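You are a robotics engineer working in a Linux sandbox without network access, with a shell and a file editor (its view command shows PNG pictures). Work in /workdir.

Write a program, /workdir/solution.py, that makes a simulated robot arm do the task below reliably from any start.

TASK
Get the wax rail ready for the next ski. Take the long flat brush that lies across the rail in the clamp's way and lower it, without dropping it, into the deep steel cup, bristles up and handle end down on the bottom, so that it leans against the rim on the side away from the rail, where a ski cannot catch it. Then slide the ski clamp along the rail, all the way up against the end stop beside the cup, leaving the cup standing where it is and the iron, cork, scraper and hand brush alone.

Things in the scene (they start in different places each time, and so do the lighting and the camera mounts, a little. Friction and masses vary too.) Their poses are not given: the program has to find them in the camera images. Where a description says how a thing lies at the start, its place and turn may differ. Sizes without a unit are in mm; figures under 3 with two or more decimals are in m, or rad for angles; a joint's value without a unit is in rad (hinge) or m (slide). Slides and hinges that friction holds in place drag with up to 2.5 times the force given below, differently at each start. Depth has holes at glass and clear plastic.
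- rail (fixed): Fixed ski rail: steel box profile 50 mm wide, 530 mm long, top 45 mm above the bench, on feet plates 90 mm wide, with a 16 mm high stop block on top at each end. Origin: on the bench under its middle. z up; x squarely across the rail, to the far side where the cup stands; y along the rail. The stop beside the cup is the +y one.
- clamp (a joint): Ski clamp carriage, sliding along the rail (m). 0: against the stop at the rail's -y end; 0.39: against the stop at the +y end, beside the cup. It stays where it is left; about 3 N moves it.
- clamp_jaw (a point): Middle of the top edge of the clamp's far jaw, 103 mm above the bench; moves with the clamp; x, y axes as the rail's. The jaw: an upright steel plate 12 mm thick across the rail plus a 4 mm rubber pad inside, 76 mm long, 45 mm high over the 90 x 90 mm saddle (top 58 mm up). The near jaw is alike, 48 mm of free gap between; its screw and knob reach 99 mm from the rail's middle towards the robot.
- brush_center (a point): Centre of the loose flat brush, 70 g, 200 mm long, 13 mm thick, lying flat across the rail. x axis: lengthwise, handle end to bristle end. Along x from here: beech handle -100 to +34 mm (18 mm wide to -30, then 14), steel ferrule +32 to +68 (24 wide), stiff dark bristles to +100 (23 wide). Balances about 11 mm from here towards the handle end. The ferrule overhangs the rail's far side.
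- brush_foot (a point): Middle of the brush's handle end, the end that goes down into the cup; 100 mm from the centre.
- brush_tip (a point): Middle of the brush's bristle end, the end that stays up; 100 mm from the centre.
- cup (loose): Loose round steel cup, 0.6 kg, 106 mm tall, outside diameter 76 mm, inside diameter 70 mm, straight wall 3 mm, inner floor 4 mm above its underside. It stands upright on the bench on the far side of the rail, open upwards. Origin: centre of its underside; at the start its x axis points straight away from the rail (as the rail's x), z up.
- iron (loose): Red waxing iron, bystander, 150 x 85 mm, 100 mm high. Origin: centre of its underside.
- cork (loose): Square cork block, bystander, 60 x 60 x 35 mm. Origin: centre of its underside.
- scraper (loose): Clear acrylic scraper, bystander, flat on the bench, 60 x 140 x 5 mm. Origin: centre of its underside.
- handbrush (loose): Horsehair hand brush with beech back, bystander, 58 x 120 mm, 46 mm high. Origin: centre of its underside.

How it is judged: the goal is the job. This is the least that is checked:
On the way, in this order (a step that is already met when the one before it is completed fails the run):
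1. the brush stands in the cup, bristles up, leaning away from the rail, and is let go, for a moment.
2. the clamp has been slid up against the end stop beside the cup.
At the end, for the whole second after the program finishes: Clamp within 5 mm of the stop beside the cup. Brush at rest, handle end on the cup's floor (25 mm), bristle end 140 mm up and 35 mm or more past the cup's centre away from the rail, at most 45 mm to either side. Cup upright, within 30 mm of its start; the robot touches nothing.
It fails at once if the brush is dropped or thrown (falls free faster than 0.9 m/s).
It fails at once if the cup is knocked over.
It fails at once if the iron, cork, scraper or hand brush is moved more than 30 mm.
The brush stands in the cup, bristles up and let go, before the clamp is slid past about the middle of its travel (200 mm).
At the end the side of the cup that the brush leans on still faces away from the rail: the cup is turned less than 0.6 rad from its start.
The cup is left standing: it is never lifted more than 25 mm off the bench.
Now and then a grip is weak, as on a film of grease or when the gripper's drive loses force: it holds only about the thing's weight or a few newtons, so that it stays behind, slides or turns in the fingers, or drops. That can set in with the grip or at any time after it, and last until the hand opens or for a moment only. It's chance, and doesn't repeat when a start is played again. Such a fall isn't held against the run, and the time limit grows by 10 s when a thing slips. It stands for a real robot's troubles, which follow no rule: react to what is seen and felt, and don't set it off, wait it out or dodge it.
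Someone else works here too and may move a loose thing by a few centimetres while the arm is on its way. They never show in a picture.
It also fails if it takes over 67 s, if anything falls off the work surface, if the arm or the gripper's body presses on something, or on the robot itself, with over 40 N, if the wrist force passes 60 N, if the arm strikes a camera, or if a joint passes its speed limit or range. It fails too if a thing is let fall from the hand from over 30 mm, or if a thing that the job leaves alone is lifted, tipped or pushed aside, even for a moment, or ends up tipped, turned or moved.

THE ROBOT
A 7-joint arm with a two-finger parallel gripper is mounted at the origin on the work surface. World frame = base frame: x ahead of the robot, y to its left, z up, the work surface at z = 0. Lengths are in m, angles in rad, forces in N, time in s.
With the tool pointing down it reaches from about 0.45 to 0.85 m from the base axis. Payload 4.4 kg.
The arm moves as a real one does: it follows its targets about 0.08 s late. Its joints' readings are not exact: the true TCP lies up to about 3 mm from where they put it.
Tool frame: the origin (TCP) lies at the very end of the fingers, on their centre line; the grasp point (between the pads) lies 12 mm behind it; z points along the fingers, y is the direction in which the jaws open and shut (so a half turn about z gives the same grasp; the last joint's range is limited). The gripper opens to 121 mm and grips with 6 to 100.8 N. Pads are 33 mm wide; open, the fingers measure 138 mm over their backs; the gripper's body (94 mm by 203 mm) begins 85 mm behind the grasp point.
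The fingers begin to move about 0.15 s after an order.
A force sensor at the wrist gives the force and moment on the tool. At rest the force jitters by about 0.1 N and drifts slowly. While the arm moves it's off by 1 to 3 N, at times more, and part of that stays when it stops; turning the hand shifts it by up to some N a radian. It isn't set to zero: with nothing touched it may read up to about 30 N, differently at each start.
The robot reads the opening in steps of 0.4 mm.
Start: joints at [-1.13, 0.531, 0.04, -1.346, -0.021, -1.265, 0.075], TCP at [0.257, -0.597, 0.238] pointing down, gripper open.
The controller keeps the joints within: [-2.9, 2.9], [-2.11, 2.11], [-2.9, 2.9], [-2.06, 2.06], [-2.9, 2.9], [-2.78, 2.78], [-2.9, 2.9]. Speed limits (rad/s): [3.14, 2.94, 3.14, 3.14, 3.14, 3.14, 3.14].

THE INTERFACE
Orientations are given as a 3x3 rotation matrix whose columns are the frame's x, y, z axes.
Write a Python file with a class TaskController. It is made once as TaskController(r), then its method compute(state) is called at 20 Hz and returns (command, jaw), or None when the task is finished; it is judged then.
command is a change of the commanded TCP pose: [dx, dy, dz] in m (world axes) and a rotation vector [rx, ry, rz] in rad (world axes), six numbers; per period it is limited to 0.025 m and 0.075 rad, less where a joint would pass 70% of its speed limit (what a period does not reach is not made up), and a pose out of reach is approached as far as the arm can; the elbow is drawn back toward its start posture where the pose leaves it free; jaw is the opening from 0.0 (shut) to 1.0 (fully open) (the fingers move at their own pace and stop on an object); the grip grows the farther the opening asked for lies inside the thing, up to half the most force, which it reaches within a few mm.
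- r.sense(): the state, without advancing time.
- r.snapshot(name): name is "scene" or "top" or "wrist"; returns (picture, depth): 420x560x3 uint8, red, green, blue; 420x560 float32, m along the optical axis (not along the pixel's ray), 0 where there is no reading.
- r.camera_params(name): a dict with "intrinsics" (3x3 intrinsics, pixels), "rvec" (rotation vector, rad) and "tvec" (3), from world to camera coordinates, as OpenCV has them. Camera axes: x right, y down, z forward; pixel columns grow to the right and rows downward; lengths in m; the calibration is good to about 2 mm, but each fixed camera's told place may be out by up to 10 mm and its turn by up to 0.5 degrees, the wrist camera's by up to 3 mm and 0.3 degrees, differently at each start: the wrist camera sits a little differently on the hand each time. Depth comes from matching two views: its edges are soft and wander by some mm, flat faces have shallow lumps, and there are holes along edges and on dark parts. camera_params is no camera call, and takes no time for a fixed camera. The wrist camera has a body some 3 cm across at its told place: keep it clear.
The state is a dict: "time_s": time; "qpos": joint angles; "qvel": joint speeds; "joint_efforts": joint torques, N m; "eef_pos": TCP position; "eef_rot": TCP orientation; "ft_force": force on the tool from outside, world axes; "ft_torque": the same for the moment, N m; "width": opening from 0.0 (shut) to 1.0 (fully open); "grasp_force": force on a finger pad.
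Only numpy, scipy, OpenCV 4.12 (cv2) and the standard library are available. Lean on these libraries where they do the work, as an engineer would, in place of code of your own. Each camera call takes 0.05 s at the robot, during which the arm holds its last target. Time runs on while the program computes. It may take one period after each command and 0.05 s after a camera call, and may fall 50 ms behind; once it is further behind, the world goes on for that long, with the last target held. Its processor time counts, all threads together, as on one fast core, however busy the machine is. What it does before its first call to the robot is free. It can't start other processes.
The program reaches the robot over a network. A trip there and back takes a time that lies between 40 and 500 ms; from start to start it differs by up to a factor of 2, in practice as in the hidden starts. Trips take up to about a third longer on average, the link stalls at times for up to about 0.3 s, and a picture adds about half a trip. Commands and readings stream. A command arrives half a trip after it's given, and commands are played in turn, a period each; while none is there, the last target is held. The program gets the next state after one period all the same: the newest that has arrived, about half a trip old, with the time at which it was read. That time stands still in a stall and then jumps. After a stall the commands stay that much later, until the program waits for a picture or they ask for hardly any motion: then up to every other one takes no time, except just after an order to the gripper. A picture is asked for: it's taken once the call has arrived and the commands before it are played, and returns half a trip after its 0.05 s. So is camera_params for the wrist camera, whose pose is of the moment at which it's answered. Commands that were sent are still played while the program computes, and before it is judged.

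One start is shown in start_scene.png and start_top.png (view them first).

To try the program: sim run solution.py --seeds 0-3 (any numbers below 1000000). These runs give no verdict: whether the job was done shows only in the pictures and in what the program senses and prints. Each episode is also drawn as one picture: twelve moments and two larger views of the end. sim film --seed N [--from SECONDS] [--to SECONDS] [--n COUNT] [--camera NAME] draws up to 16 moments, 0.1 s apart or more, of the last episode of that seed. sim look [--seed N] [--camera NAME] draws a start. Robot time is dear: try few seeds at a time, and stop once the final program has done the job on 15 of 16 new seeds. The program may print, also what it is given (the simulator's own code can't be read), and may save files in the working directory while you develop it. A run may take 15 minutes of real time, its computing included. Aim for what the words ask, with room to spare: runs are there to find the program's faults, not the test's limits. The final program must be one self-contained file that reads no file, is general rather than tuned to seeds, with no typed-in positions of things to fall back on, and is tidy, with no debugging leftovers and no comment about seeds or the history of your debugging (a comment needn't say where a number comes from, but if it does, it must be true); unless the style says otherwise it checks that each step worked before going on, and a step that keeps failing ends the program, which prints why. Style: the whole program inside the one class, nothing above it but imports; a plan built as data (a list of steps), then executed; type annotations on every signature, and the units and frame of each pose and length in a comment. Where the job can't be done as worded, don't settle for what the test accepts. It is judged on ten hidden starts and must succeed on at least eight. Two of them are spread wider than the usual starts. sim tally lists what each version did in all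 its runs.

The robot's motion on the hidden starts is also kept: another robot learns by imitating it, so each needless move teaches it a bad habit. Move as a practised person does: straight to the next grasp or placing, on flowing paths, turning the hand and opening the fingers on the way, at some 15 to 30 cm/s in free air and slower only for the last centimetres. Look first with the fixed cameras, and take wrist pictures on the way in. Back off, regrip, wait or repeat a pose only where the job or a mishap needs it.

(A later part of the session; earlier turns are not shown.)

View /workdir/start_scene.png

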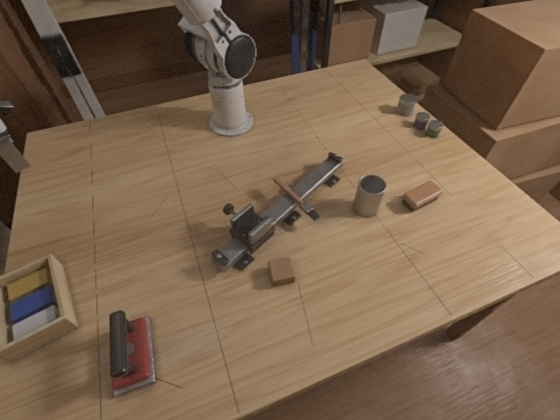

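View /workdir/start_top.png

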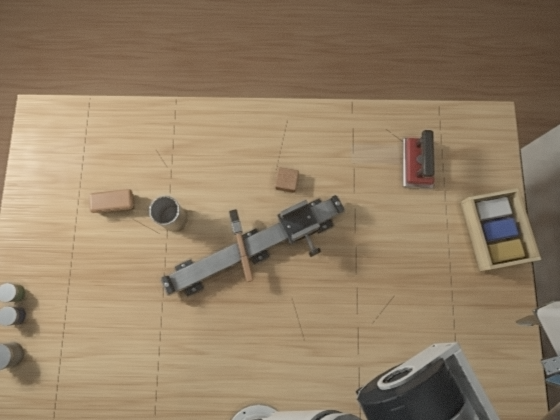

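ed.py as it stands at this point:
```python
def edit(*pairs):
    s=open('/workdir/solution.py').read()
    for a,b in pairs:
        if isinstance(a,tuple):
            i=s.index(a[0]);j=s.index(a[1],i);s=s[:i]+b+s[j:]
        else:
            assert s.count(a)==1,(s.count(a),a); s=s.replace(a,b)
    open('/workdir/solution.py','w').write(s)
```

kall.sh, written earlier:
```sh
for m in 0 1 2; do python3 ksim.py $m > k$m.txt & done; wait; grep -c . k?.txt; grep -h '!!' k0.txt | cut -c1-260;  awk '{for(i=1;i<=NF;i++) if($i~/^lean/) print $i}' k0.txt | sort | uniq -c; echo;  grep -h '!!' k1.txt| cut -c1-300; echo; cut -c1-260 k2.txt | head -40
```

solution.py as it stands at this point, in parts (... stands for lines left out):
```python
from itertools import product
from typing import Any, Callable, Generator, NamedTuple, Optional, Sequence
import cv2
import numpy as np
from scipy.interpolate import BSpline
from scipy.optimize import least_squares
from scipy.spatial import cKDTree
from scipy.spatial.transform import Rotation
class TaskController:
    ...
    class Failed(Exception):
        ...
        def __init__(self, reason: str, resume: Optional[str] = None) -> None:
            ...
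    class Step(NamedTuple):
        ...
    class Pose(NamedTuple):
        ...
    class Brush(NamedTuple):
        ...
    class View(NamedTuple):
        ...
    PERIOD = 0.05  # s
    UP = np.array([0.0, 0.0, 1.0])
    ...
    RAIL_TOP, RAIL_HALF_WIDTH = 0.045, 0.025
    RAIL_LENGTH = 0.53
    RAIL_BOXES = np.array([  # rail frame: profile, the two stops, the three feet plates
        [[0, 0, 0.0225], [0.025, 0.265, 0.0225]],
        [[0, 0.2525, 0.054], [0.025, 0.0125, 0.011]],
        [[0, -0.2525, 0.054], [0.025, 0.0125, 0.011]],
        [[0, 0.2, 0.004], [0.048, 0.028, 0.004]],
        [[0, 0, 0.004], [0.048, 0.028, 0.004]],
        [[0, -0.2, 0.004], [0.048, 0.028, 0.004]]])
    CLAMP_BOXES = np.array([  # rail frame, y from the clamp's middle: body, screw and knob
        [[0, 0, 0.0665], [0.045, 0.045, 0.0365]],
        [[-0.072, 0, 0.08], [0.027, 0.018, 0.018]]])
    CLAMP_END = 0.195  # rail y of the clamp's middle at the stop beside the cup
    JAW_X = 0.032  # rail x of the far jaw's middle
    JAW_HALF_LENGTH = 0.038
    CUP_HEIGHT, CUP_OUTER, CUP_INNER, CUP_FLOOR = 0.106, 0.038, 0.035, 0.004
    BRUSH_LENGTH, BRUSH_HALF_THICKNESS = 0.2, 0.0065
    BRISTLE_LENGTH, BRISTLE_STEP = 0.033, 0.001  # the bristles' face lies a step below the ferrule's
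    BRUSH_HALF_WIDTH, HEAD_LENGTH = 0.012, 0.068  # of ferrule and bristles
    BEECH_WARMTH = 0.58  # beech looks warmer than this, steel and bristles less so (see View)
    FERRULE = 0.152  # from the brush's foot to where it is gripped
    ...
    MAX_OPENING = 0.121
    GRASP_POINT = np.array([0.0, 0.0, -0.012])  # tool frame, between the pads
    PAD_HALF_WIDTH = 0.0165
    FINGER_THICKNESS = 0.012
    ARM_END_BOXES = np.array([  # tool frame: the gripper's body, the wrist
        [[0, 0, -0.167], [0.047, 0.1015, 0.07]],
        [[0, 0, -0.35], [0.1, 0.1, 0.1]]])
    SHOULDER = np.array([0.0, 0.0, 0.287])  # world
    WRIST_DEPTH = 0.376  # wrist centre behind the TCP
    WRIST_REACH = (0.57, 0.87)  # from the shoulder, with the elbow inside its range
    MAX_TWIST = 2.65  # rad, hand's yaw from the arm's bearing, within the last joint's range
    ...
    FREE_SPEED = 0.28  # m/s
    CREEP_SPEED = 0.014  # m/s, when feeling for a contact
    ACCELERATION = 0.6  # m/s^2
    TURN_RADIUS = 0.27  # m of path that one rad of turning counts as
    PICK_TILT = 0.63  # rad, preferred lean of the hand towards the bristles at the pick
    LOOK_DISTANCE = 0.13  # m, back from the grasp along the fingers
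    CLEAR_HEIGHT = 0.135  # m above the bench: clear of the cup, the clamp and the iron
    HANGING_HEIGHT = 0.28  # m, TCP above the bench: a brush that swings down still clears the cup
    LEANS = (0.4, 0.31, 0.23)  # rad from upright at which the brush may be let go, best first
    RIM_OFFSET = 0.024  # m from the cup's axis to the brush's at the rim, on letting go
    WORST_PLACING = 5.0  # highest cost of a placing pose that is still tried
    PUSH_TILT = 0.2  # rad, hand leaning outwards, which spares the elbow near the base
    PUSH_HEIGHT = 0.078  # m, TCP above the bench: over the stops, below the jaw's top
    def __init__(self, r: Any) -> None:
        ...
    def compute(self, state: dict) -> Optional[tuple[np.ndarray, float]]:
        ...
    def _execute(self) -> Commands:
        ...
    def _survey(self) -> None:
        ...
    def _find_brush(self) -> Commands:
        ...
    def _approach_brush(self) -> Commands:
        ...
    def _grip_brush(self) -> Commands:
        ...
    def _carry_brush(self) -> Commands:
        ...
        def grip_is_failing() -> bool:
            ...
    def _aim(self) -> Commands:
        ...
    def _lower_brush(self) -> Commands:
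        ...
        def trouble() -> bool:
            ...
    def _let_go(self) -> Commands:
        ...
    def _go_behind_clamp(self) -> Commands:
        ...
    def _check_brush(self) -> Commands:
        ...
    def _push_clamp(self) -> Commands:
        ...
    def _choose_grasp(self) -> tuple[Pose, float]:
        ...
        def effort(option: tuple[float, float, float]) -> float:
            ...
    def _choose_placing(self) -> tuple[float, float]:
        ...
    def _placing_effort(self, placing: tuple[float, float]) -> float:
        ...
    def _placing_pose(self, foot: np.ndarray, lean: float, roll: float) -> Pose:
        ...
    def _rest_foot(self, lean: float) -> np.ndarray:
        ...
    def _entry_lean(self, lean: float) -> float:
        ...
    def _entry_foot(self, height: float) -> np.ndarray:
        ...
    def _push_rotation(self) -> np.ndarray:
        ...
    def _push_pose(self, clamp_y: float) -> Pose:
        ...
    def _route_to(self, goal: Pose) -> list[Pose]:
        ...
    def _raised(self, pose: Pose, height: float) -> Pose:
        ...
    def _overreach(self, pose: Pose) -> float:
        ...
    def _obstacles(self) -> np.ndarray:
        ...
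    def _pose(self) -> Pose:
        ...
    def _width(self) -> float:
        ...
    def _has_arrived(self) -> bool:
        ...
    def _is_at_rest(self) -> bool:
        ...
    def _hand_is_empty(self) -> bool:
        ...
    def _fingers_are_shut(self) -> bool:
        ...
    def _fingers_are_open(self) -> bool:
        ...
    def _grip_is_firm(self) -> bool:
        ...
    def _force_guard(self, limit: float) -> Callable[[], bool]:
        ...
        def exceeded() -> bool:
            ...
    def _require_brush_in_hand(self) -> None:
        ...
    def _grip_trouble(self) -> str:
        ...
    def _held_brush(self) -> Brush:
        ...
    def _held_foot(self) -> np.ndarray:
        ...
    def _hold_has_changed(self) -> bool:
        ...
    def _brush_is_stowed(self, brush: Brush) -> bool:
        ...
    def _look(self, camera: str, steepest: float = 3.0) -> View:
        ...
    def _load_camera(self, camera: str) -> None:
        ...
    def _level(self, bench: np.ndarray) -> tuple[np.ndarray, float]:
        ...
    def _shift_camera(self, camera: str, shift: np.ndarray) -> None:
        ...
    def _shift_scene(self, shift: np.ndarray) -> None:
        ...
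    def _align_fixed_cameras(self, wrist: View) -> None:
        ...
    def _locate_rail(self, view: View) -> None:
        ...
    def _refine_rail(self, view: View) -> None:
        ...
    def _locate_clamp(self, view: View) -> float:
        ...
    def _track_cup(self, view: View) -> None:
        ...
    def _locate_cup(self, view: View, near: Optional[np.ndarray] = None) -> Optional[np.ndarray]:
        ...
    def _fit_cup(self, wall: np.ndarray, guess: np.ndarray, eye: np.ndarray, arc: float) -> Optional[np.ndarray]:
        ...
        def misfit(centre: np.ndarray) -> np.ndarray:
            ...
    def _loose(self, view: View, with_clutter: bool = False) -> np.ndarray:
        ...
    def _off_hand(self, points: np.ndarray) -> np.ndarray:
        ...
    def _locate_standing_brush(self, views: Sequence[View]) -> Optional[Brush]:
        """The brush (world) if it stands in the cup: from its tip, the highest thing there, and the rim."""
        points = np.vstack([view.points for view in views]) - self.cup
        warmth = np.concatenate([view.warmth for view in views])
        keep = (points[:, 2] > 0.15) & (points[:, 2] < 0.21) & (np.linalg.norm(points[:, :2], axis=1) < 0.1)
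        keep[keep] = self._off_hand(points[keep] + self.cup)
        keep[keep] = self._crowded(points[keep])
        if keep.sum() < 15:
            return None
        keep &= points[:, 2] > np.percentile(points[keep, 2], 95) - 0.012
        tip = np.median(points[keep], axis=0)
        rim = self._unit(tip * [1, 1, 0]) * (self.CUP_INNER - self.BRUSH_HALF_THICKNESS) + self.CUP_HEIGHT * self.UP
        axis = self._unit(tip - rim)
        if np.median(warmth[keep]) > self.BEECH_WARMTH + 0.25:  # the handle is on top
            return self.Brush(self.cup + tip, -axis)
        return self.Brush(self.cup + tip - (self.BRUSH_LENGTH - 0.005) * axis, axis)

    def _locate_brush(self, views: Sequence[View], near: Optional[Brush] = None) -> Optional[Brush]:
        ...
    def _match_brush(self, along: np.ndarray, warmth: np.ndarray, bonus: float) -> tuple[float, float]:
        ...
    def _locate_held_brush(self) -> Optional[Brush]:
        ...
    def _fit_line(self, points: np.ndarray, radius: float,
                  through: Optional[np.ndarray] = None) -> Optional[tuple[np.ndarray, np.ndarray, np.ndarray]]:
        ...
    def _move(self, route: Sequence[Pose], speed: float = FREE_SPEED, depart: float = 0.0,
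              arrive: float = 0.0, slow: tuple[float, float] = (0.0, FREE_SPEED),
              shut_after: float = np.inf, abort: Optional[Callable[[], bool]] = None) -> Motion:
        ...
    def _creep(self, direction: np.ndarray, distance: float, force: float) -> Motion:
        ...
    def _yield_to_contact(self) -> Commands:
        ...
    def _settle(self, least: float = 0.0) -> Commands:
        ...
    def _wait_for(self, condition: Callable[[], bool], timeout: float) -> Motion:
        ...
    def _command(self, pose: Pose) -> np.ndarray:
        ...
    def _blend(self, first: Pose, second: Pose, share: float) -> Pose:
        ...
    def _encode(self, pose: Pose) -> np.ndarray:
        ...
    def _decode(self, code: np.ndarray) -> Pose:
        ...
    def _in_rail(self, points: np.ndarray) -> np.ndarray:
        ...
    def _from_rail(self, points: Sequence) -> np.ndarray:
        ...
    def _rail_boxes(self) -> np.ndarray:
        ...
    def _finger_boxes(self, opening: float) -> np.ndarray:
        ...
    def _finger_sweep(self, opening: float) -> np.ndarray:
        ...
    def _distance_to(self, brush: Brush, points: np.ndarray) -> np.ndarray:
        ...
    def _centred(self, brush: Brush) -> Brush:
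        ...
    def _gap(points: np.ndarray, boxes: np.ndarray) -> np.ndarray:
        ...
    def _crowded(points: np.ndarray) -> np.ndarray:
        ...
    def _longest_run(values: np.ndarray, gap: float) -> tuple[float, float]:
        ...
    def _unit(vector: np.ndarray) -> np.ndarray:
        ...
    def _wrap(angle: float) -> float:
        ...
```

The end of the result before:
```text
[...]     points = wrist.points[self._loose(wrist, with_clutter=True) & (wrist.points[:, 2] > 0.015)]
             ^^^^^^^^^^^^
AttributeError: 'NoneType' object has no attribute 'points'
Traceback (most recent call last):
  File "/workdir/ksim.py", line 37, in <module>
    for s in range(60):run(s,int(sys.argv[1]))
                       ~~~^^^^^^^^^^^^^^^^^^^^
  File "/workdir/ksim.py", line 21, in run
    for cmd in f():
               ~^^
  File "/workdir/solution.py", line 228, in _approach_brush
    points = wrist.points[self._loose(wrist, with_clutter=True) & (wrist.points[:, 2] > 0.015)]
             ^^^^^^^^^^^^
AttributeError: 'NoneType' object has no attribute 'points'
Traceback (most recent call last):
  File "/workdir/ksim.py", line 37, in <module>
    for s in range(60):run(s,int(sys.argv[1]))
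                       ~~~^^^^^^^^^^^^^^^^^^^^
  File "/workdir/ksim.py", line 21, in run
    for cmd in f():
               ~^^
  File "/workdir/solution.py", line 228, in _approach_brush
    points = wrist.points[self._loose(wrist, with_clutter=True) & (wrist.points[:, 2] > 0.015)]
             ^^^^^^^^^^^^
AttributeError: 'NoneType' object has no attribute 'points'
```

```bash
cd /workdir && cat ksim.py
```

```text
import numpy as np,sys,cv2
from ik import fk,q0,LIM
from solution import TaskController as T
from scipy.spatial.transform import Rotation as Ro
np.set_printoptions(precision=2,suppress=True,linewidth=200)
def run(seed,rec):
    g=np.random.default_rng(seed);U=g.uniform
    c=T(None);yaw=U(-.5,.55);c.rail_axes=Ro.from_euler('z',yaw).as_matrix();c.rail_origin=np.array([U(.45,.58),U(-.11,.11),0]);c.clamp_y=U(-.195,-.125)
    c.cup=c._from_rail([U(.15,.18),U(.12,.19),0]);a=yaw+U(-.25,.25);ax=np.array([np.cos(a),np.sin(a),0])
    cen=c._from_rail([.012,U(-.03,.04),.0515])
    if rec==1:
        a=U(-np.pi,np.pi);ax=np.array([np.cos(a),np.sin(a),0]);cen=c._from_rail([U(.13,.2),U(-.05,.03),.0065])
    c.brush=c.Brush(cen-.1*ax,ax);q=q0.copy();p,R,_=fk(q);c.target=c.Pose(p,R);t=0;mx=0;me=0;Q=[]
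    def st(): 
        p,R,_=fk(q);c.state=dict(time_s=t,eef_pos=p,eef_rot=R,qvel=np.zeros(7),ft_force=np.zeros(3),width=.024/.121 if c.opening<.01 else c.opening/.121,grasp_force=50)
    st();c._look=lambda n:None;c._refine_rail=lambda v:0;c._locate_cup=lambda *a:c.cup;c._align_fixed_cameras=lambda w:0;c._locate_brush=lambda *a,**k:c.brush;c._hold_has_changed=lambda:False;c._locate_clamp=lambda v:.195
    out=''
    for f in(c._approach_brush,c._grip_brush,c._carry_brush,c._lower_brush,c._let_go,c._go_behind_clamp,c._push_clamp):
        mx=me=0;low=1
        try:
          for cmd in f():
            q1=q.copy()
            for it in range(4):
                P,M,J=fk(q);e=np.r_[c.target.pos-P,cv2.Rodrigues(c.target.rot@M.T)[0].ravel()]
                d=J.T@np.linalg.solve(J@J.T+1e-4*np.eye(6),e)
                if it==0:d+=(np.eye(7)-np.linalg.pinv(J)@J)@(q0-q)*.02
                q=np.clip(q+d,-LIM,LIM)
            mx=max(mx,abs(q-q1).max()/.05);t+=.05;st();me=max(me,np.linalg.norm(c.target.pos-c.state['eef_pos']));Q.append(q)
        except c.Failed as e: out+='' if 'clamp' in str(e) else ' !!'+str(e)
        if f==c._grip_brush and rec==2:
            ph=U(-.7,.9);ax=np.array([np.sin(ph),0,-np.cos(ph)]);c.hold=c.Brush(c.GRASP_POINT-.152*ax,ax);c.slipped=True;out+=f' phi{ph:.1f}'
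        if f==c._carry_brush: out+=f' lean{c.lean} roll{c.roll:.1f}'
        if f==c._grip_brush: out+=f' tilt {np.arccos(-c.target.rot[2,2]):.2f}'
        if f==c._lower_brush: out+=f' q{q} zt{c.target.rot[:,2]@c.rail_axes}'
        if mx>2.8 or me>.003: out+=f' !!{f.__name__} v{mx:.1f} e{me:.3f} {q}'
    print(seed,c.rail_origin[:2],round(yaw,2),f'a{a:.1f} r{np.hypot(*c.cup[:2]):.2f} t{t:.1f}',out)
for s in range(60):run(s,int(sys.argv[1]))
```

```bash
cd /workdir && export OMP_NUM_THREADS=1 OPENBLAS_NUM_THREADS=1 && sed -i 's/c._look=lambda n:None/c._look=lambda n:c.View(np.array([[2.,2,.05]]*12),np.ones(12,bool),np.zeros(12),np.zeros(3));c.clutter=np.array([[2.,2,.05]])/' ksim.py && python3 - <<'E'
from ed import edit
edit(("        rim = self._unit(tip * [1, 1, 0]) * (self.CUP_INNER - self.BRUSH_HALF_THICKNESS) + self.CUP_HEIGHT * self.UP\n",
"        outwards = self._unit(tip * [1, 1, 0])\n        rim = (self.CUP_INNER - self.BRUSH_HALF_THICKNESS) * outwards + self.CUP_HEIGHT * self.UP\n"))
E
bash kall.sh
```

```text
k0.txt:60
k1.txt:60
k2.txt:60
46 [ 0.46 -0.05] 0.45 a0.5 r0.58 t17.5  tilt 0.35 lean0.4 roll0.8 q[-0.91  0.8   1.09 -1.93  0.44 -0.67 -1.43] zt[ 0.47  0.67 -0.57] !!_push_clamp v0.4 e0.004 [-0.08  0.33  0.53 -1.99 -0.19 -1.08  0.09]
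     60 lean0.4

4 [0.52 0.1 ] 0.49 a2.3 r0.67 t21.9  tilt 0.28 lean0.4 roll-1.0 q[ 0.73  1.13  0.38 -1.92 -1.85 -1.93  2.61] zt[ 0.59 -0.81  0.05] !!_go_behind_clamp v2.4 e0.045 [-0.37  0.78  0.56 -1.39 -0.48 -1.28 -0.21]
11 [0.51 0.02] -0.37 a2.8 r0.74 t21.6  tilt 0.14 lean0.4 roll-0.2 q[ 0.14  0.77  0.55 -2.   -1.82 -1.25  2.46] zt[ 0.84 -0.2  -0.51] !!_go_behind_clamp v2.3 e0.016 [-0.76  0.54  0.49 -1.86 -0.27 -1.03  0.23]
13 [0.56 0.07] 0.41 a2.6 r0.70 t20.2  !!_approach_brush v0.7 e0.044 [ 0.11  0.54  0.58 -1.93 -1.07 -0.86 -1.21] tilt 0.49 lean0.4 roll0.6 q[-0.53  0.66  1.05 -1.95  0.12 -0.32 -0.72] zt[ 0.49  0.5  -0.72]
20 [ 0.51 -0.08] -0.21 a1.2 r0.69 t19.9  tilt 0.28 lean0.4 roll-0.7 q[ 0.3   1.06  0.26 -1.95 -1.87 -1.71  2.68] zt[ 0.78 -0.62 -0.03] !!_go_behind_clamp v2.5 e0.046 [-0.73  0.65  0.39 -1.62 -0.3  -1.13 -0.02]
21 [0.53 0.05] 0.32 a2.9 r0.69 t20.7  !!_approach_brush v0.7 e0.003 [-0.35  0.44  0.89 -2.02 -0.8  -0.8  -1.76] tilt 0.28 lean0.4 roll0.8 q[-0.81  0.93  1.32 -2.01  0.11 -0.25 -0.94] zt[ 0.51  0.69 -0.52]
31 [0.46 0.04] 0.45 a3.0 r0.60 t22.5  tilt 0.19 lean0.4 roll-1.1 !!_carry_brush v1.6 e0.026 [ 0.73  0.77  0.34 -2.02 -1.58 -1.75  2.41] q[ 0.73  1.03  0.36 -2.03 -1.61 -1.8   2.67] zt[ 0.46 -0.89 -0.07] !!_go_behind_clamp v2.4 e0.055 [-0.42  0.67  0.44 -1.6  -0.4  -1.14 -0.28]
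32 [ 0.52 -0.03] -0.33 a2.1 r0.75 t20.2  !!_approach_brush v0.6 e0.020 [-0.14  0.49  0.6  -2.01 -1.   -0.96 -0.97] tilt 0.49 lean0.4 roll0.0 q[ 0.45  0.66 -0.24 -1.85 -1.25 -0.25  1.8 ] zt[ 0.63  0.   -0.78]
34 [ 0.56 -0.06] -0.5 a0.1 r0.79 t19.2  tilt 0.56 lean0.4 roll0.0 q[ 0.73  1.38 -0.54 -1.65  1.14  1.2   0.1 ] zt[0.99 0.   0.16] !!_go_behind_clamp v3.6 e0.000 [-0.22  0.76 -0.39 -1.52  0.29 -1.13 -0.19]
35 [0.51 0.1 ] -0.15 a2.0 r0.71 t20.9  tilt 0.35 lean0.4 roll-0.5 q[ 0.47  1.1   0.36 -1.94 -1.93 -1.83  2.72] zt[ 0.89 -0.45 -0.01] !!_go_behind_clamp v2.3 e0.056 [-0.45  0.56  0.44 -1.8  -0.24 -1.04  0.25]
39 [ 0.52 -0.08] 0.03 a2.8 r0.69 t22.4  tilt 0.28 lean0.4 roll-0.8 q[ 0.36  1.09  0.37 -1.97 -1.91 -1.83  2.64] zt[ 0.72 -0.69 -0.01] !!_go_behind_clamp v2.6 e0.061 [-0.68  0.74  0.43 -1.46 -0.38 -1.22 -0.18]
40 [0.54 0.1 ] 0.27 a0.6 r0.73 t19.9  tilt 0.14 lean0.4 roll-0.5 q[ 0.49  0.77  0.45 -2.02 -1.86 -1.23  2.4 ] zt[ 0.75 -0.47 -0.47] !!_go_behind_clamp v2.4 e0.016 [-0.48  0.76  0.61 -1.45 -0.47 -1.27 -0.05]
44 [ 0.48 -0.02] -0.37 a1.1 r0.70 t19.5  tilt 0.00 lean0.4 roll-0.4 q[ 0.34  0.85  0.31 -1.96 -1.71 -1.37  2.57] zt[ 0.85 -0.39 -0.36] !!_go_behind_clamp v2.2 e0.008 [-0.68  0.51  0.4  -1.88 -0.22 -1.    0.21]
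46 [ 0.46 -0.05] 0.45 a0.1 r0.58 t18.8  tilt 0.35 lean0.4 roll0.8 q[-0.93  0.79  1.08 -1.93  0.45 -0.69 -1.45] zt[ 0.47  0.67 -0.57] !!_push_clamp v0.4 e0.004 [-0.08  0.33  0.53 -1.99 -0.19 -1.08  0.09]
54 [ 0.52 -0.09] -0.27 a2.7 r0.70 t21.9  tilt 0.21 lean0.4 roll-0.6 q[ 0.22  1.01  0.36 -1.97 -1.89 -1.68  2.64] zt[ 0.82 -0.55 -0.12] !!_go_behind_clamp v2.5 e0.042 [-0.76  0.65  0.42 -1.63 -0.3  -1.13  0.03]

0 [ 0.49 -0.1 ] 0.17 a0.2 r0.64 t18.8  phi0.2 tilt 0.63 lean0.4 roll0.0 q[-0.05  0.78  0.52 -1.24 -0.31 -1.44  0.29] zt[-0.23 -0.   -0.97]
1 [ 0.57 -0.08] 0.04 a0.2 r0.73 t18.3  phi0.2 tilt 0.35 lean0.4 roll0.0 q[-0.03  0.99  0.51 -0.78 -0.36 -1.66  0.28] zt[-0.22 -0.   -0.98]
2 [0.49 0.07] -0.23 a-0.4 r0.72 t21.6  phi-0.3 tilt 0.63 lean0.4 roll2.5 q[-0.04  0.98  0.92 -0.96 -0.67 -1.72 -1.63] zt[-0.19 -0.15 -0.97]
3 [0.48 0.07] -0.41 a-0.4 r0.70 t18.6  phi0.5 tilt 0.63 lean0.4 roll0.0 q[ 0.03  0.68  0.38 -1.4  -0.33 -1.06  0.89] zt[ 0.08 -0.   -1.  ]
4 [0.52 0.1 ] 0.49 a0.6 r0.67 t19.5  phi0.7 tilt 0.56 lean0.4 roll1.0 q[-0.27  0.83  0.97 -1.42 -0.09 -1.14 -0.84] zt[ 0.02  0.54 -0.84]
5 [0.56 0.  ] 0.35 a0.3 r0.68 t20.0  phi-0.6 tilt 0.42 lean0.4 roll1.5 q[ 0.33  1.08  0.66 -0.91 -0.96 -1.96 -1.14] zt[-0.35 -0.58 -0.73]
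6 [ 0.49 -0.03] 0.07 a0.2 r0.68 t18.8  phi0.4 tilt 0.63 lean0.4 roll-0.1 q[ 0.04  0.71  0.43 -1.34 -0.33 -1.19  0.54] zt[-0.01 -0.04 -1.  ]
7 [0.57 0.06] 0.16 a-0.1 r0.74 t19.3  phi0.6 tilt 0.42 lean0.4 roll-0.1 q[ 0.27  0.72  0.32 -1.33 -0.38 -1.    0.62] zt[ 0.17 -0.05 -0.98]
8 [ 0.58 -0.04] -0.16 a-0.2 r0.78 t21.1  phi-0.5 tilt 0.42 lean0.4 roll2.5 q[-0.06  0.97  0.79 -0.97 -0.89 -1.59 -1.81] zt[ 0.04 -0.3  -0.95]
9 [0.49 0.02] 0.41 a0.6 r0.63 t19.5  phi-0.7 tilt 0.49 lean0.4 roll1.3 q[ 0.45  1.11  0.69 -0.92 -0.9  -2.09 -0.88] zt[-0.46 -0.59 -0.67]
10 [0.48 0.07] 0.5 a0.6 r0.62 t19.1  phi-0.0 tilt 0.28 lean0.4 roll0.0 q[ 0.21  0.89  0.64 -1.08 -0.39 -1.72  0.28] zt[-0.41 -0.   -0.91]
11 [0.51 0.02] -0.37 a-0.6 r0.74 t19.4  phi0.8 tilt 0.63 lean0.4 roll-0.2 q[ 0.12  0.68  0.42 -1.56 -0.84 -0.94  1.47] zt[ 0.39 -0.14 -0.91]
12 [ 0.57 -0.07] -0.24 a-0.2 r0.76 t18.8  phi0.7 tilt 0.42 lean0.4 roll-0.3 q[ 0.19  0.76  0.03 -1.33 -0.43 -0.9   0.95] zt[ 0.3  -0.2  -0.93]
13 [0.56 0.07] 0.41 a0.5 r0.70 t19.5  phi0.8 tilt 0.42 lean0.4 roll1.0 q[-0.33  0.85  0.98 -1.41 -0.06 -1.08 -0.83] zt[ 0.06  0.58 -0.81]
14 [0.5  0.04] 0.37 a0.5 r0.65 t18.7  phi0.0 tilt 0.35 lean0.4 roll0.0 q[ 0.18  0.9   0.61 -1.02 -0.37 -1.68  0.32] zt[-0.35 -0.   -0.94]
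15 [ 0.56 -0.03] 0.23 a0.3 r0.70 t18.8  phi0.0 tilt 0.35 lean0.31 roll0.0 q[ 0.04  0.96  0.54 -0.86 -0.38 -1.69  0.21] zt[-0.28 -0.   -0.96]
16 [ 0.51 -0.09] 0.1 a0.3 r0.66 t19.5  phi-0.6 tilt 0.35 lean0.4 roll1.5 q[ 0.12  1.07  0.62 -0.94 -0.92 -1.95 -1.11] zt[-0.35 -0.59 -0.73]
17 [0.47 0.01] 0.39 a0.4 r0.60 t19.2  phi0.5 tilt 0.28 lean0.4 roll1.2 q[-0.32  0.79  0.92 -1.42 -0.14 -1.35 -0.97] zt[-0.19  0.43 -0.88]
18 [ 0.54 -0.05] -0.08 a-0.0 r0.74 t18.6  phi0.1 tilt 0.49 lean0.23 roll0.0 q[-0.02  0.94  0.46 -0.84 -0.3  -1.58  0.4 ] zt[-0.17 -0.   -0.99]
19 [ 0.57 -0.05] -0.06 a0.1 r0.75 t21.0  phi-0.2 tilt 0.42 lean0.31 roll2.5 q[-0.12  0.99  0.91 -0.91 -0.73 -1.69 -1.91] zt[-0.15 -0.12 -0.98]
20 [ 0.51 -0.08] -0.21 a-0.4 r0.69 t18.2  phi0.4 tilt 0.28 lean0.4 roll0.0 q[-0.16  0.72  0.38 -1.31 -0.27 -1.15  0.45] zt[ 0.01 -0.   -1.  ]
21 [0.53 0.05] 0.32 a0.3 r0.69 t19.7  phi0.8 tilt 0.49 lean0.4 roll1.1 q[-0.44  0.88  1.03 -1.45  0.   -1.05 -0.92] zt[ 0.05  0.66 -0.75]
22 [ 0.48 -0.09] -0.12 a0.1 r0.67 t19.6  phi-0.6 tilt 0.49 lean0.4 roll1.7 q[ 0.11  1.06  0.66 -0.91 -0.86 -1.95 -1.1 ] zt[-0.25 -0.57 -0.78]
23 [ 0.53 -0.08] 0.23 a0.1 r0.67 t19.1  phi0.4 tilt 0.49 lean0.4 roll0.6 q[-0.26  0.73  0.69 -1.37 -0.21 -1.18 -0.4 ] zt[-0.02  0.24 -0.97]
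24 [0.5  0.02] -0.15 a0.0 r0.71 t18.7  phi0.5 tilt 0.63 lean0.4 roll0.0 q[ 0.05  0.69  0.38 -1.37 -0.32 -1.06  0.63] zt[ 0.09 -0.   -1.  ]
25 [ 0.45 -0.06] -0.33 a-0.1 r0.64 t19.4  phi-0.5 tilt 0.28 lean0.4 roll1.6 q[-0.06  1.03  0.67 -0.91 -0.69 -1.97 -0.92] zt[-0.33 -0.48 -0.81]
26 [ 0.48 -0.1 ] 0.02 a0.1 r0.66 t18.2  phi0.2 tilt 0.63 lean0.4 roll0.0 q[-0.1   0.8   0.48 -1.17 -0.29 -1.45  0.33] zt[-0.21 -0.   -0.98]
27 [ 0.49 -0.08] 0.23 a-0.0 r0.64 t19.4  phi-0.2 tilt 0.63 lean0.4 roll1.1 q[ 0.06  1.02  0.73 -0.91 -0.62 -1.94 -0.75] zt[-0.47 -0.2  -0.86]
28 [0.57 0.06] 0.39 a0.6 r0.70 t19.3  phi0.2 tilt 0.28 lean0.4 roll0.0 q[ 0.17  0.92  0.59 -0.96 -0.41 -1.62  0.26] zt[-0.25 -0.   -0.97]
29 [0.52 0.  ] -0.45 a-0.5 r0.71 t19.1  phi-0.7 tilt 0.28 lean0.4 roll-1.2 q[-0.39  1.09  0.4  -0.77  0.44 -1.7   1.63] zt[-0.51  0.57 -0.64]
30 [ 0.51 -0.09] -0.25 a-0.3 r0.72 t18.2  phi-0.1 tilt 0.56 lean0.23 roll0.0 q[-0.09  1.    0.45 -0.73 -0.25 -1.73  0.46] zt[-0.29 -0.   -0.96]
31 [0.46 0.04] 0.45 a0.2 r0.60 t19.2  phi0.9 tilt 0.63 lean0.4 roll1.2 q[-0.54  0.87  1.05 -1.54  0.06 -1.17 -1.17] zt[ 0.    0.71 -0.7 ]
32 [ 0.52 -0.03] -0.33 a-0.1 r0.75 t18.9  phi0.6 tilt 0.49 lean0.4 roll0.0 q[ 0.08  0.71  0.21 -1.35 -0.33 -0.92  0.74] zt[ 0.23 -0.   -0.97]
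33 [0.52 0.09] -0.03 a0.1 r0.73 t21.3  phi-0.4 tilt 0.35 lean0.4 roll2.4 q[ 0.09  0.98  0.88 -0.95 -0.79 -1.72 -1.65] zt[-0.11 -0.25 -0.96]
34 [ 0.56 -0.06] -0.5 a-0.3 r0.79 t18.2  phi0.1 tilt 0.42 lean0.23 roll0.1 q[-0.1   0.99  0.39 -0.72 -0.26 -1.54  0.55] zt[-0.1   0.01 -1.  ]
35 [0.51 0.1 ] -0.15 a-0.2 r0.71 t18.6  phi0.6 tilt 0.28 lean0.4 roll-0.3 q[ 0.18  0.7   0.4  -1.42 -0.56 -1.09  1.17] zt[ 0.17 -0.17 -0.97]
36 [0.5  0.09] -0.31 a-0.3 r0.73 t19.8  phi-0.3 tilt 0.28 lean0.4 roll-1.5 q[-0.02  1.03  0.27 -0.71  0.23 -1.65  2.01] zt[-0.39  0.3  -0.87]
37 [ 0.54 -0.09] 0.24 a0.5 r0.66 t19.1  phi-0.4 tilt 0.56 lean0.4 roll1.4 q[ 0.1   1.03  0.7  -0.92 -0.8  -1.93 -1.09] zt[-0.42 -0.39 -0.82]
38 [0.48 0.05] 0.01 a0.2 r0.68 t18.6  phi0.0 tilt 0.49 lean0.4 roll0.0 q[ 0.06  1.02  0.55 -0.76 -0.3  -1.82  0.44] zt[-0.39 -0.   -0.92]
39 [ 0.52 -0.08] 0.03 a-0.1 r0.69 t19.0  phi0.8 tilt 0.49 lean0.4 roll1.1 q[-0.65  0.84  0.93 -1.43  0.06 -1.06 -0.95] zt[ 0.03  0.64 -0.77]
```

```bash
cd /workdir && sim run solution.py --seeds 100-103 2>&1 | tail -40; sim tally | tail -3
```

```text
seed 100: ran (18.85 s, 0.12 s of it while the program computed)
  peaks (forces smoothed over 0.04 s; joint_speed as a share of its limit): {'wrist_N': 15.28, 'joint_speed': 0.56}
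  printed:
    17.5 s, done: brush in the cup, clamp at the stop.
seed 101: ran (19.8 s, 0.14 s of it while the program computed)
  peaks (forces smoothed over 0.04 s; joint_speed as a share of its limit): {'wrist_N': 15.11, 'joint_speed': 0.45}
  printed:
    18.5 s, done: brush in the cup, clamp at the stop.
seed 102: ran (19.62 s, 0.14 s of it while the program computed)
  peaks (forces smoothed over 0.04 s; joint_speed as a share of its limit): {'wrist_N': 18.41, 'joint_speed': 0.62}
  printed:
    18.3 s, done: brush in the cup, clamp at the stop.
seed 103: ran (19.22 s, 0.12 s of it while the program computed)
  peaks (forces smoothed over 0.04 s; joint_speed as a share of its limit): {'wrist_N': 16.29, 'joint_speed': 0.6}
  printed:
    17.9 s, done: brush in the cup, clamp at the stop.
seed 100 drawn, picture: /workdir/pics/film_44_100.png
seed 101 drawn, picture: /workdir/pics/film_44_101.png
seed 102 drawn, picture: /workdir/pics/film_44_102.png
seed 103 drawn, picture: /workdir/pics/film_44_103.png
4 run
version 14, dev.py: 12 runs, on seeds 20-31; peak wrist force 19 N, highest fall 0 mm, largest shift of a thing to be left alone 6 mm
version 15, dev.py: 1 runs, on seeds 30; peak wrist force 16 N, highest fall 0 mm, largest shift of a thing to be left alone 0 mm
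version 16, solution.py as it stands: 4 runs, on seeds 100-103; peak wrist force 18 N, highest fall 1 mm, largest shift of a thing to be left alone 0 mm
```

View /workdir/pics/film_44_100.png

View /workdir/pics/film_44_102.png

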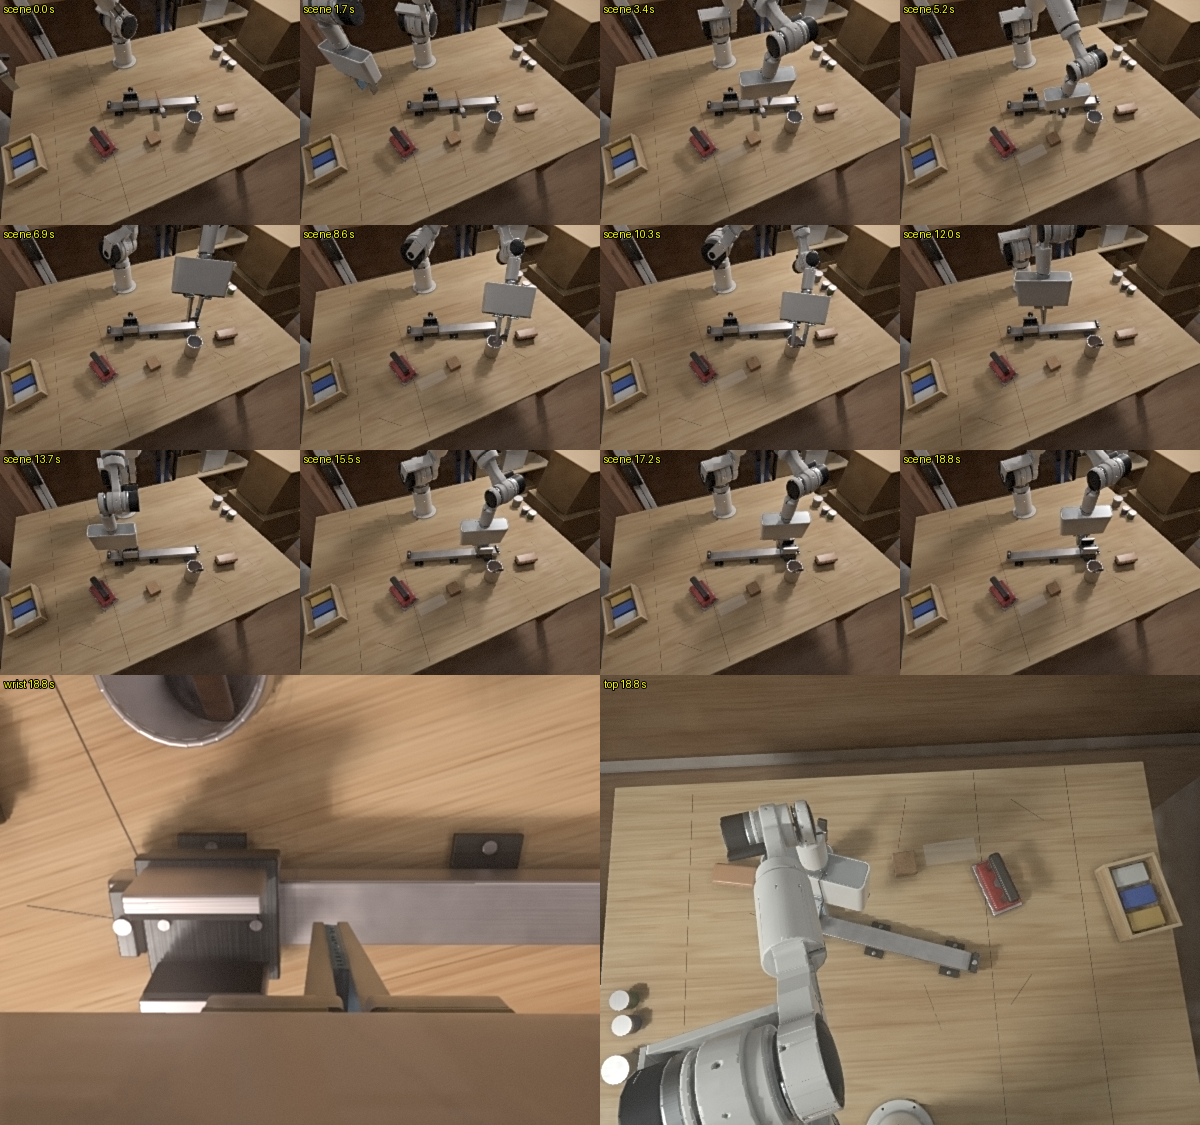

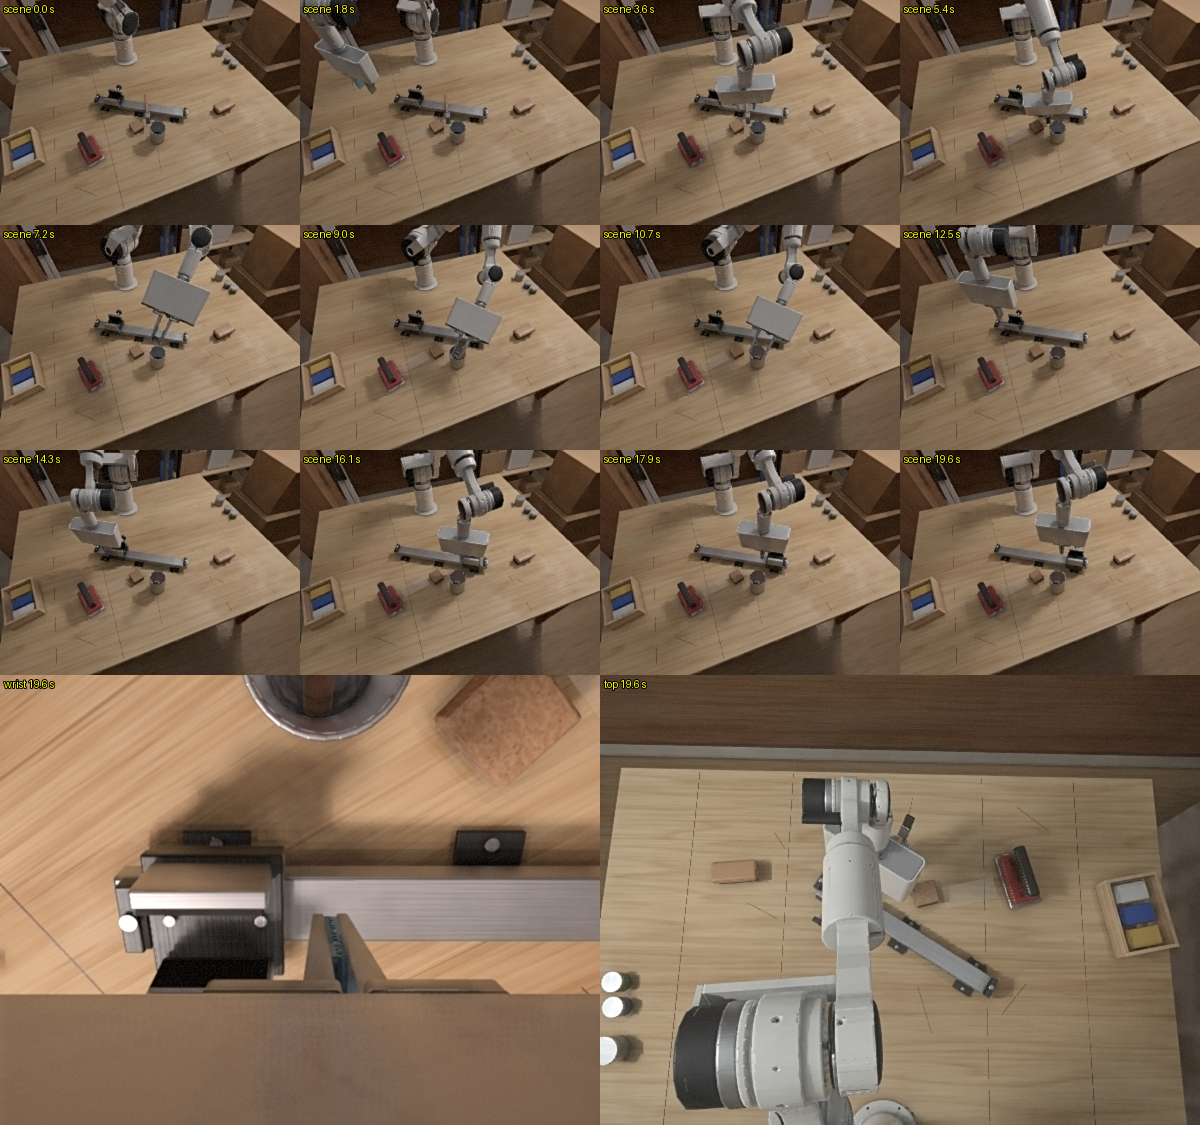

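```bash
cd /workdir && sim run solution.py --seeds 104-115 2>&1 | grep -v drawn | tail -70; sim tally | tail -1
```

```text
seed 104: ran (19.14 s, 0.07 s of it while the program computed)
  peaks (forces smoothed over 0.04 s; joint_speed as a share of its limit): {'wrist_N': 17.53, 'joint_speed': 0.57}
  printed:
    17.8 s, done: brush in the cup, clamp at the stop.
seed 105: ran (19.84 s, 0.07 s of it while the program computed)
  peaks (forces smoothed over 0.04 s; joint_speed as a share of its limit): {'wrist_N': 14.53, 'joint_speed': 0.64}
  printed:
    18.5 s, done: brush in the cup, clamp at the stop.
seed 106: ran (19.05 s, 0.13 s of it while the program computed)
  peaks (forces smoothed over 0.04 s; joint_speed as a share of its limit): {'wrist_N': 13.63, 'joint_speed': 0.43}
  printed:
    17.7 s, done: brush in the cup, clamp at the stop.
seed 107: ran (18.15 s, 0.06 s of it while the program computed)
  peaks (forces smoothed over 0.04 s; joint_speed as a share of its limit): {'wrist_N': 15.17, 'joint_speed': 0.39}
  printed:
    16.8 s, done: brush in the cup, clamp at the stop.
seed 108: ran (19.75 s)
  peaks (forces smoothed over 0.04 s; joint_speed as a share of its limit): {'wrist_N': 16.36, 'joint_speed': 0.5}
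  printed:
    7.3 s, aim: the brush has moved in the fingers
    18.4 s, done: brush in the cup, clamp at the stop.
seed 109: ran (19.47 s, 0.06 s of it while the program computed)
  peaks (forces smoothed over 0.04 s; joint_speed as a share of its limit): {'wrist_N': 17.43, 'joint_speed': 0.41}
  printed:
    18.1 s, done: brush in the cup, clamp at the stop.
seed 110: ran (20.01 s, 0.07 s of it while the program computed)
  peaks (forces smoothed over 0.04 s; joint_speed as a share of its limit): {'wrist_N': 20.0, 'joint_speed': 0.4}
  printed:
    18.7 s, done: brush in the cup, clamp at the stop.
seed 111: ran (18.87 s, 0.16 s of it while the program computed)
  peaks (forces smoothed over 0.04 s; joint_speed as a share of its limit): {'wrist_N': 20.39, 'joint_speed': 0.54}
  printed:
    17.5 s, done: brush in the cup, clamp at the stop.
seed 112: ran (19.11 s, 0.16 s of it while the program computed)
  peaks (forces smoothed over 0.04 s; joint_speed as a share of its limit): {'wrist_N': 20.83, 'joint_speed': 0.65}
  printed:
    17.8 s, done: brush in the cup, clamp at the stop.
seed 113: ran (18.71 s, 0.07 s of it while the program computed)
  peaks (forces smoothed over 0.04 s; joint_speed as a share of its limit): {'wrist_N': 16.19, 'joint_speed': 0.66}
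  printed:
    17.4 s, done: brush in the cup, clamp at the stop.
seed 114: ran (17.76 s, 0.07 s of it while the program computed)
  peaks (forces smoothed over 0.04 s; joint_speed as a share of its limit): {'wrist_N': 13.64, 'joint_speed': 0.41}
  printed:
    16.4 s, done: brush in the cup, clamp at the stop.
seed 115: ran (18.92 s, 0.07 s of it while the program computed)
  peaks (forces smoothed over 0.04 s; joint_speed as a share of its limit): {'wrist_N': 17.61, 'joint_speed': 0.64}
  printed:
    17.6 s, done: brush in the cup, clamp at the stop.
12 run
version 16, solution.py as it stands: 16 runs, on seeds 100-115; peak wrist force 21 N, highest fall 1 mm, largest shift of a thing to be left alone 0 mm
```

```bash
cd /workdir && python3 - <<'E'
import cv2,glob,numpy as np
T=[]
for s in range(100,116):
    im=cv2.imread(sorted(glob.glob(f'pics/film_*_{s}.png'))[-1])
    w=cv2.resize(im[675:1015,0:480],(280,198));sc=cv2.resize(im[510:630,990:1150],(264,198),interpolation=cv2.INTER_CUBIC)
    t=np.hstack([w,sc]);cv2.putText(t,str(s),(4,190),0,.6,(0,255,255),2);T.append(t)
T+= [np.zeros_like(T[0])]*2
cv2.imwrite('pics/ends.png',np.vstack([np.hstack(T[i:i+3]) for i in range(0,18,3)]))
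E
sim film --seed 108 --from 5 --to 12 --n 16; grep -n -i 'seed\|debug\|todo' solution.py; python3 - <<'E'
import ast
t=ast.parse(open('/workdir/solution.py').read())
print([type(n).__name__ for n in t.body])
print([f.name for f in ast.walk(t) if isinstance(f,ast.FunctionDef) and (f.returns is None or any(a.annotation is None and a.arg!='self' for a in f.args.args))])
E
```

View /workdir/pics/ends.png

```text
picture: /workdir/pics/part_3_108.png
['ImportFrom', 'ImportFrom', 'Import', 'Import', 'ImportFrom', 'ImportFrom', 'ImportFrom', 'ImportFrom', 'ClassDef']
[]
```

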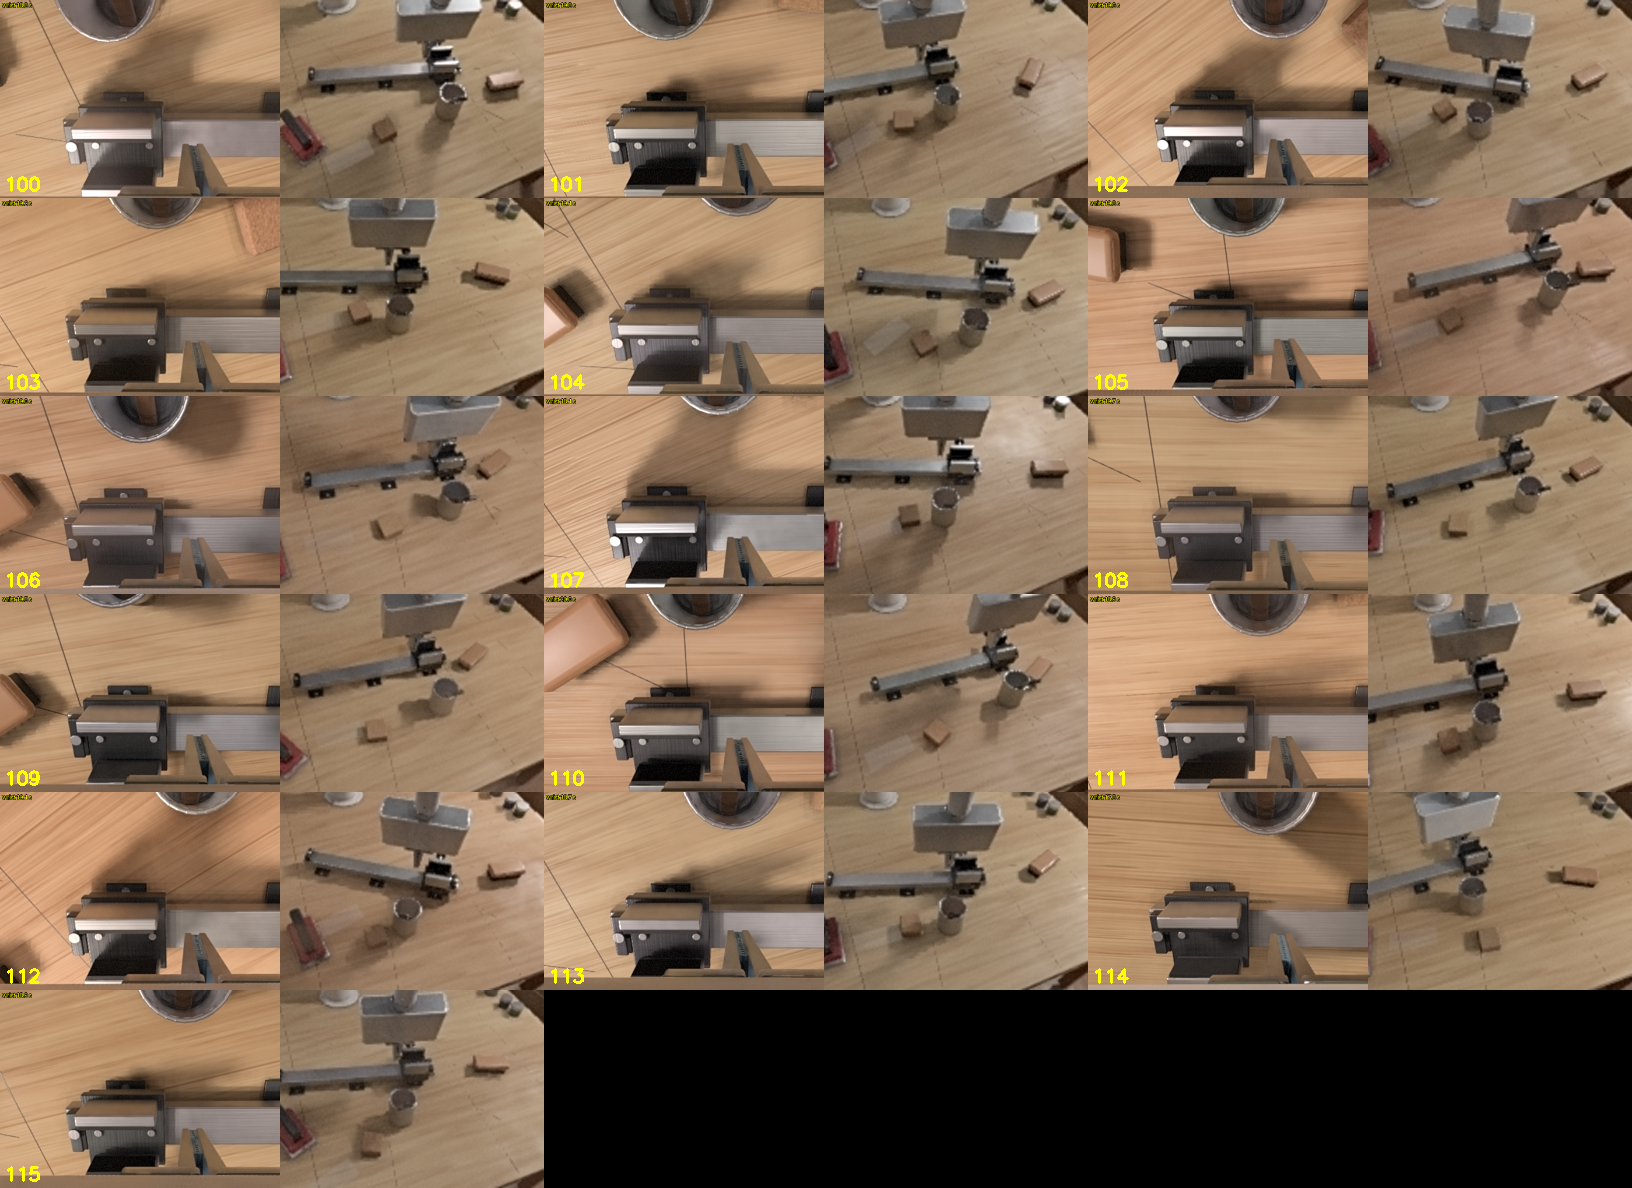

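View /workdir/pics/part_3_108.png

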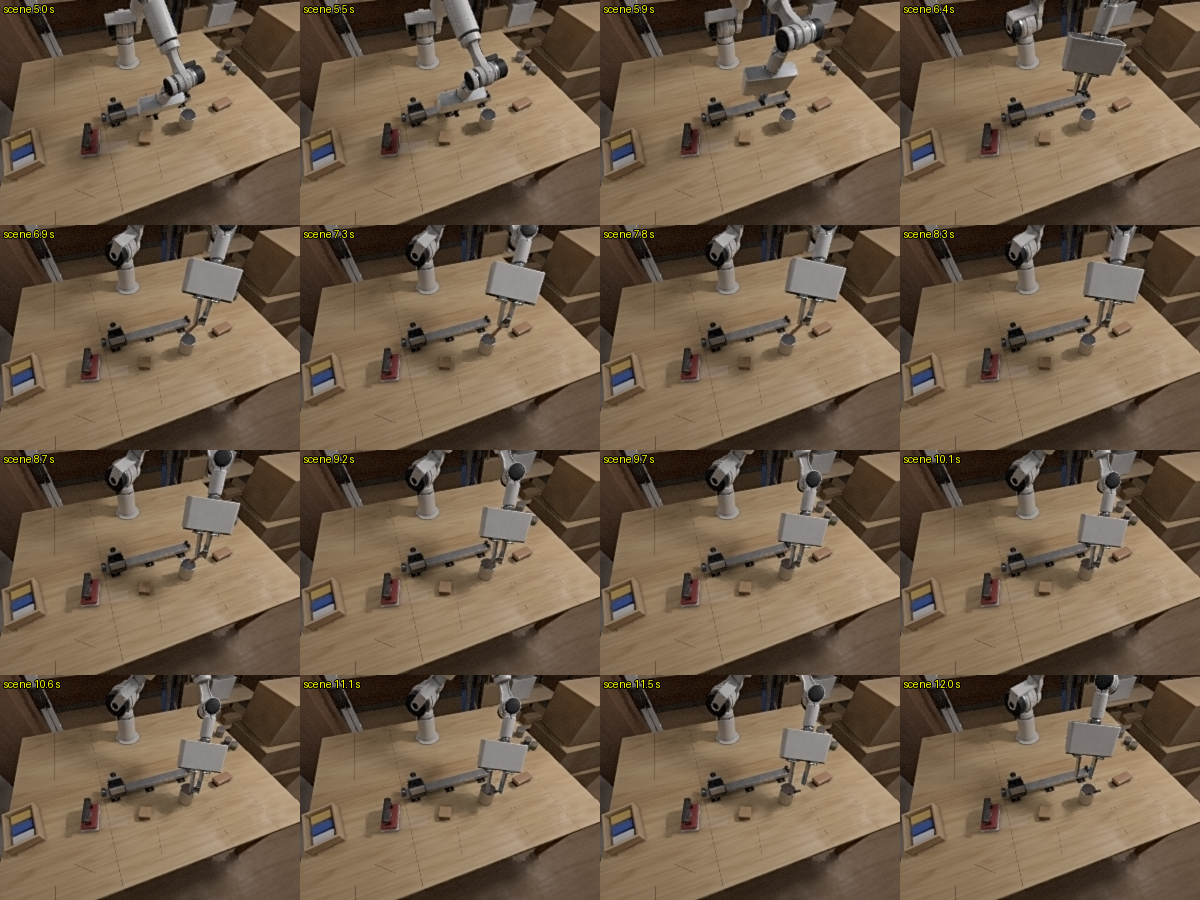

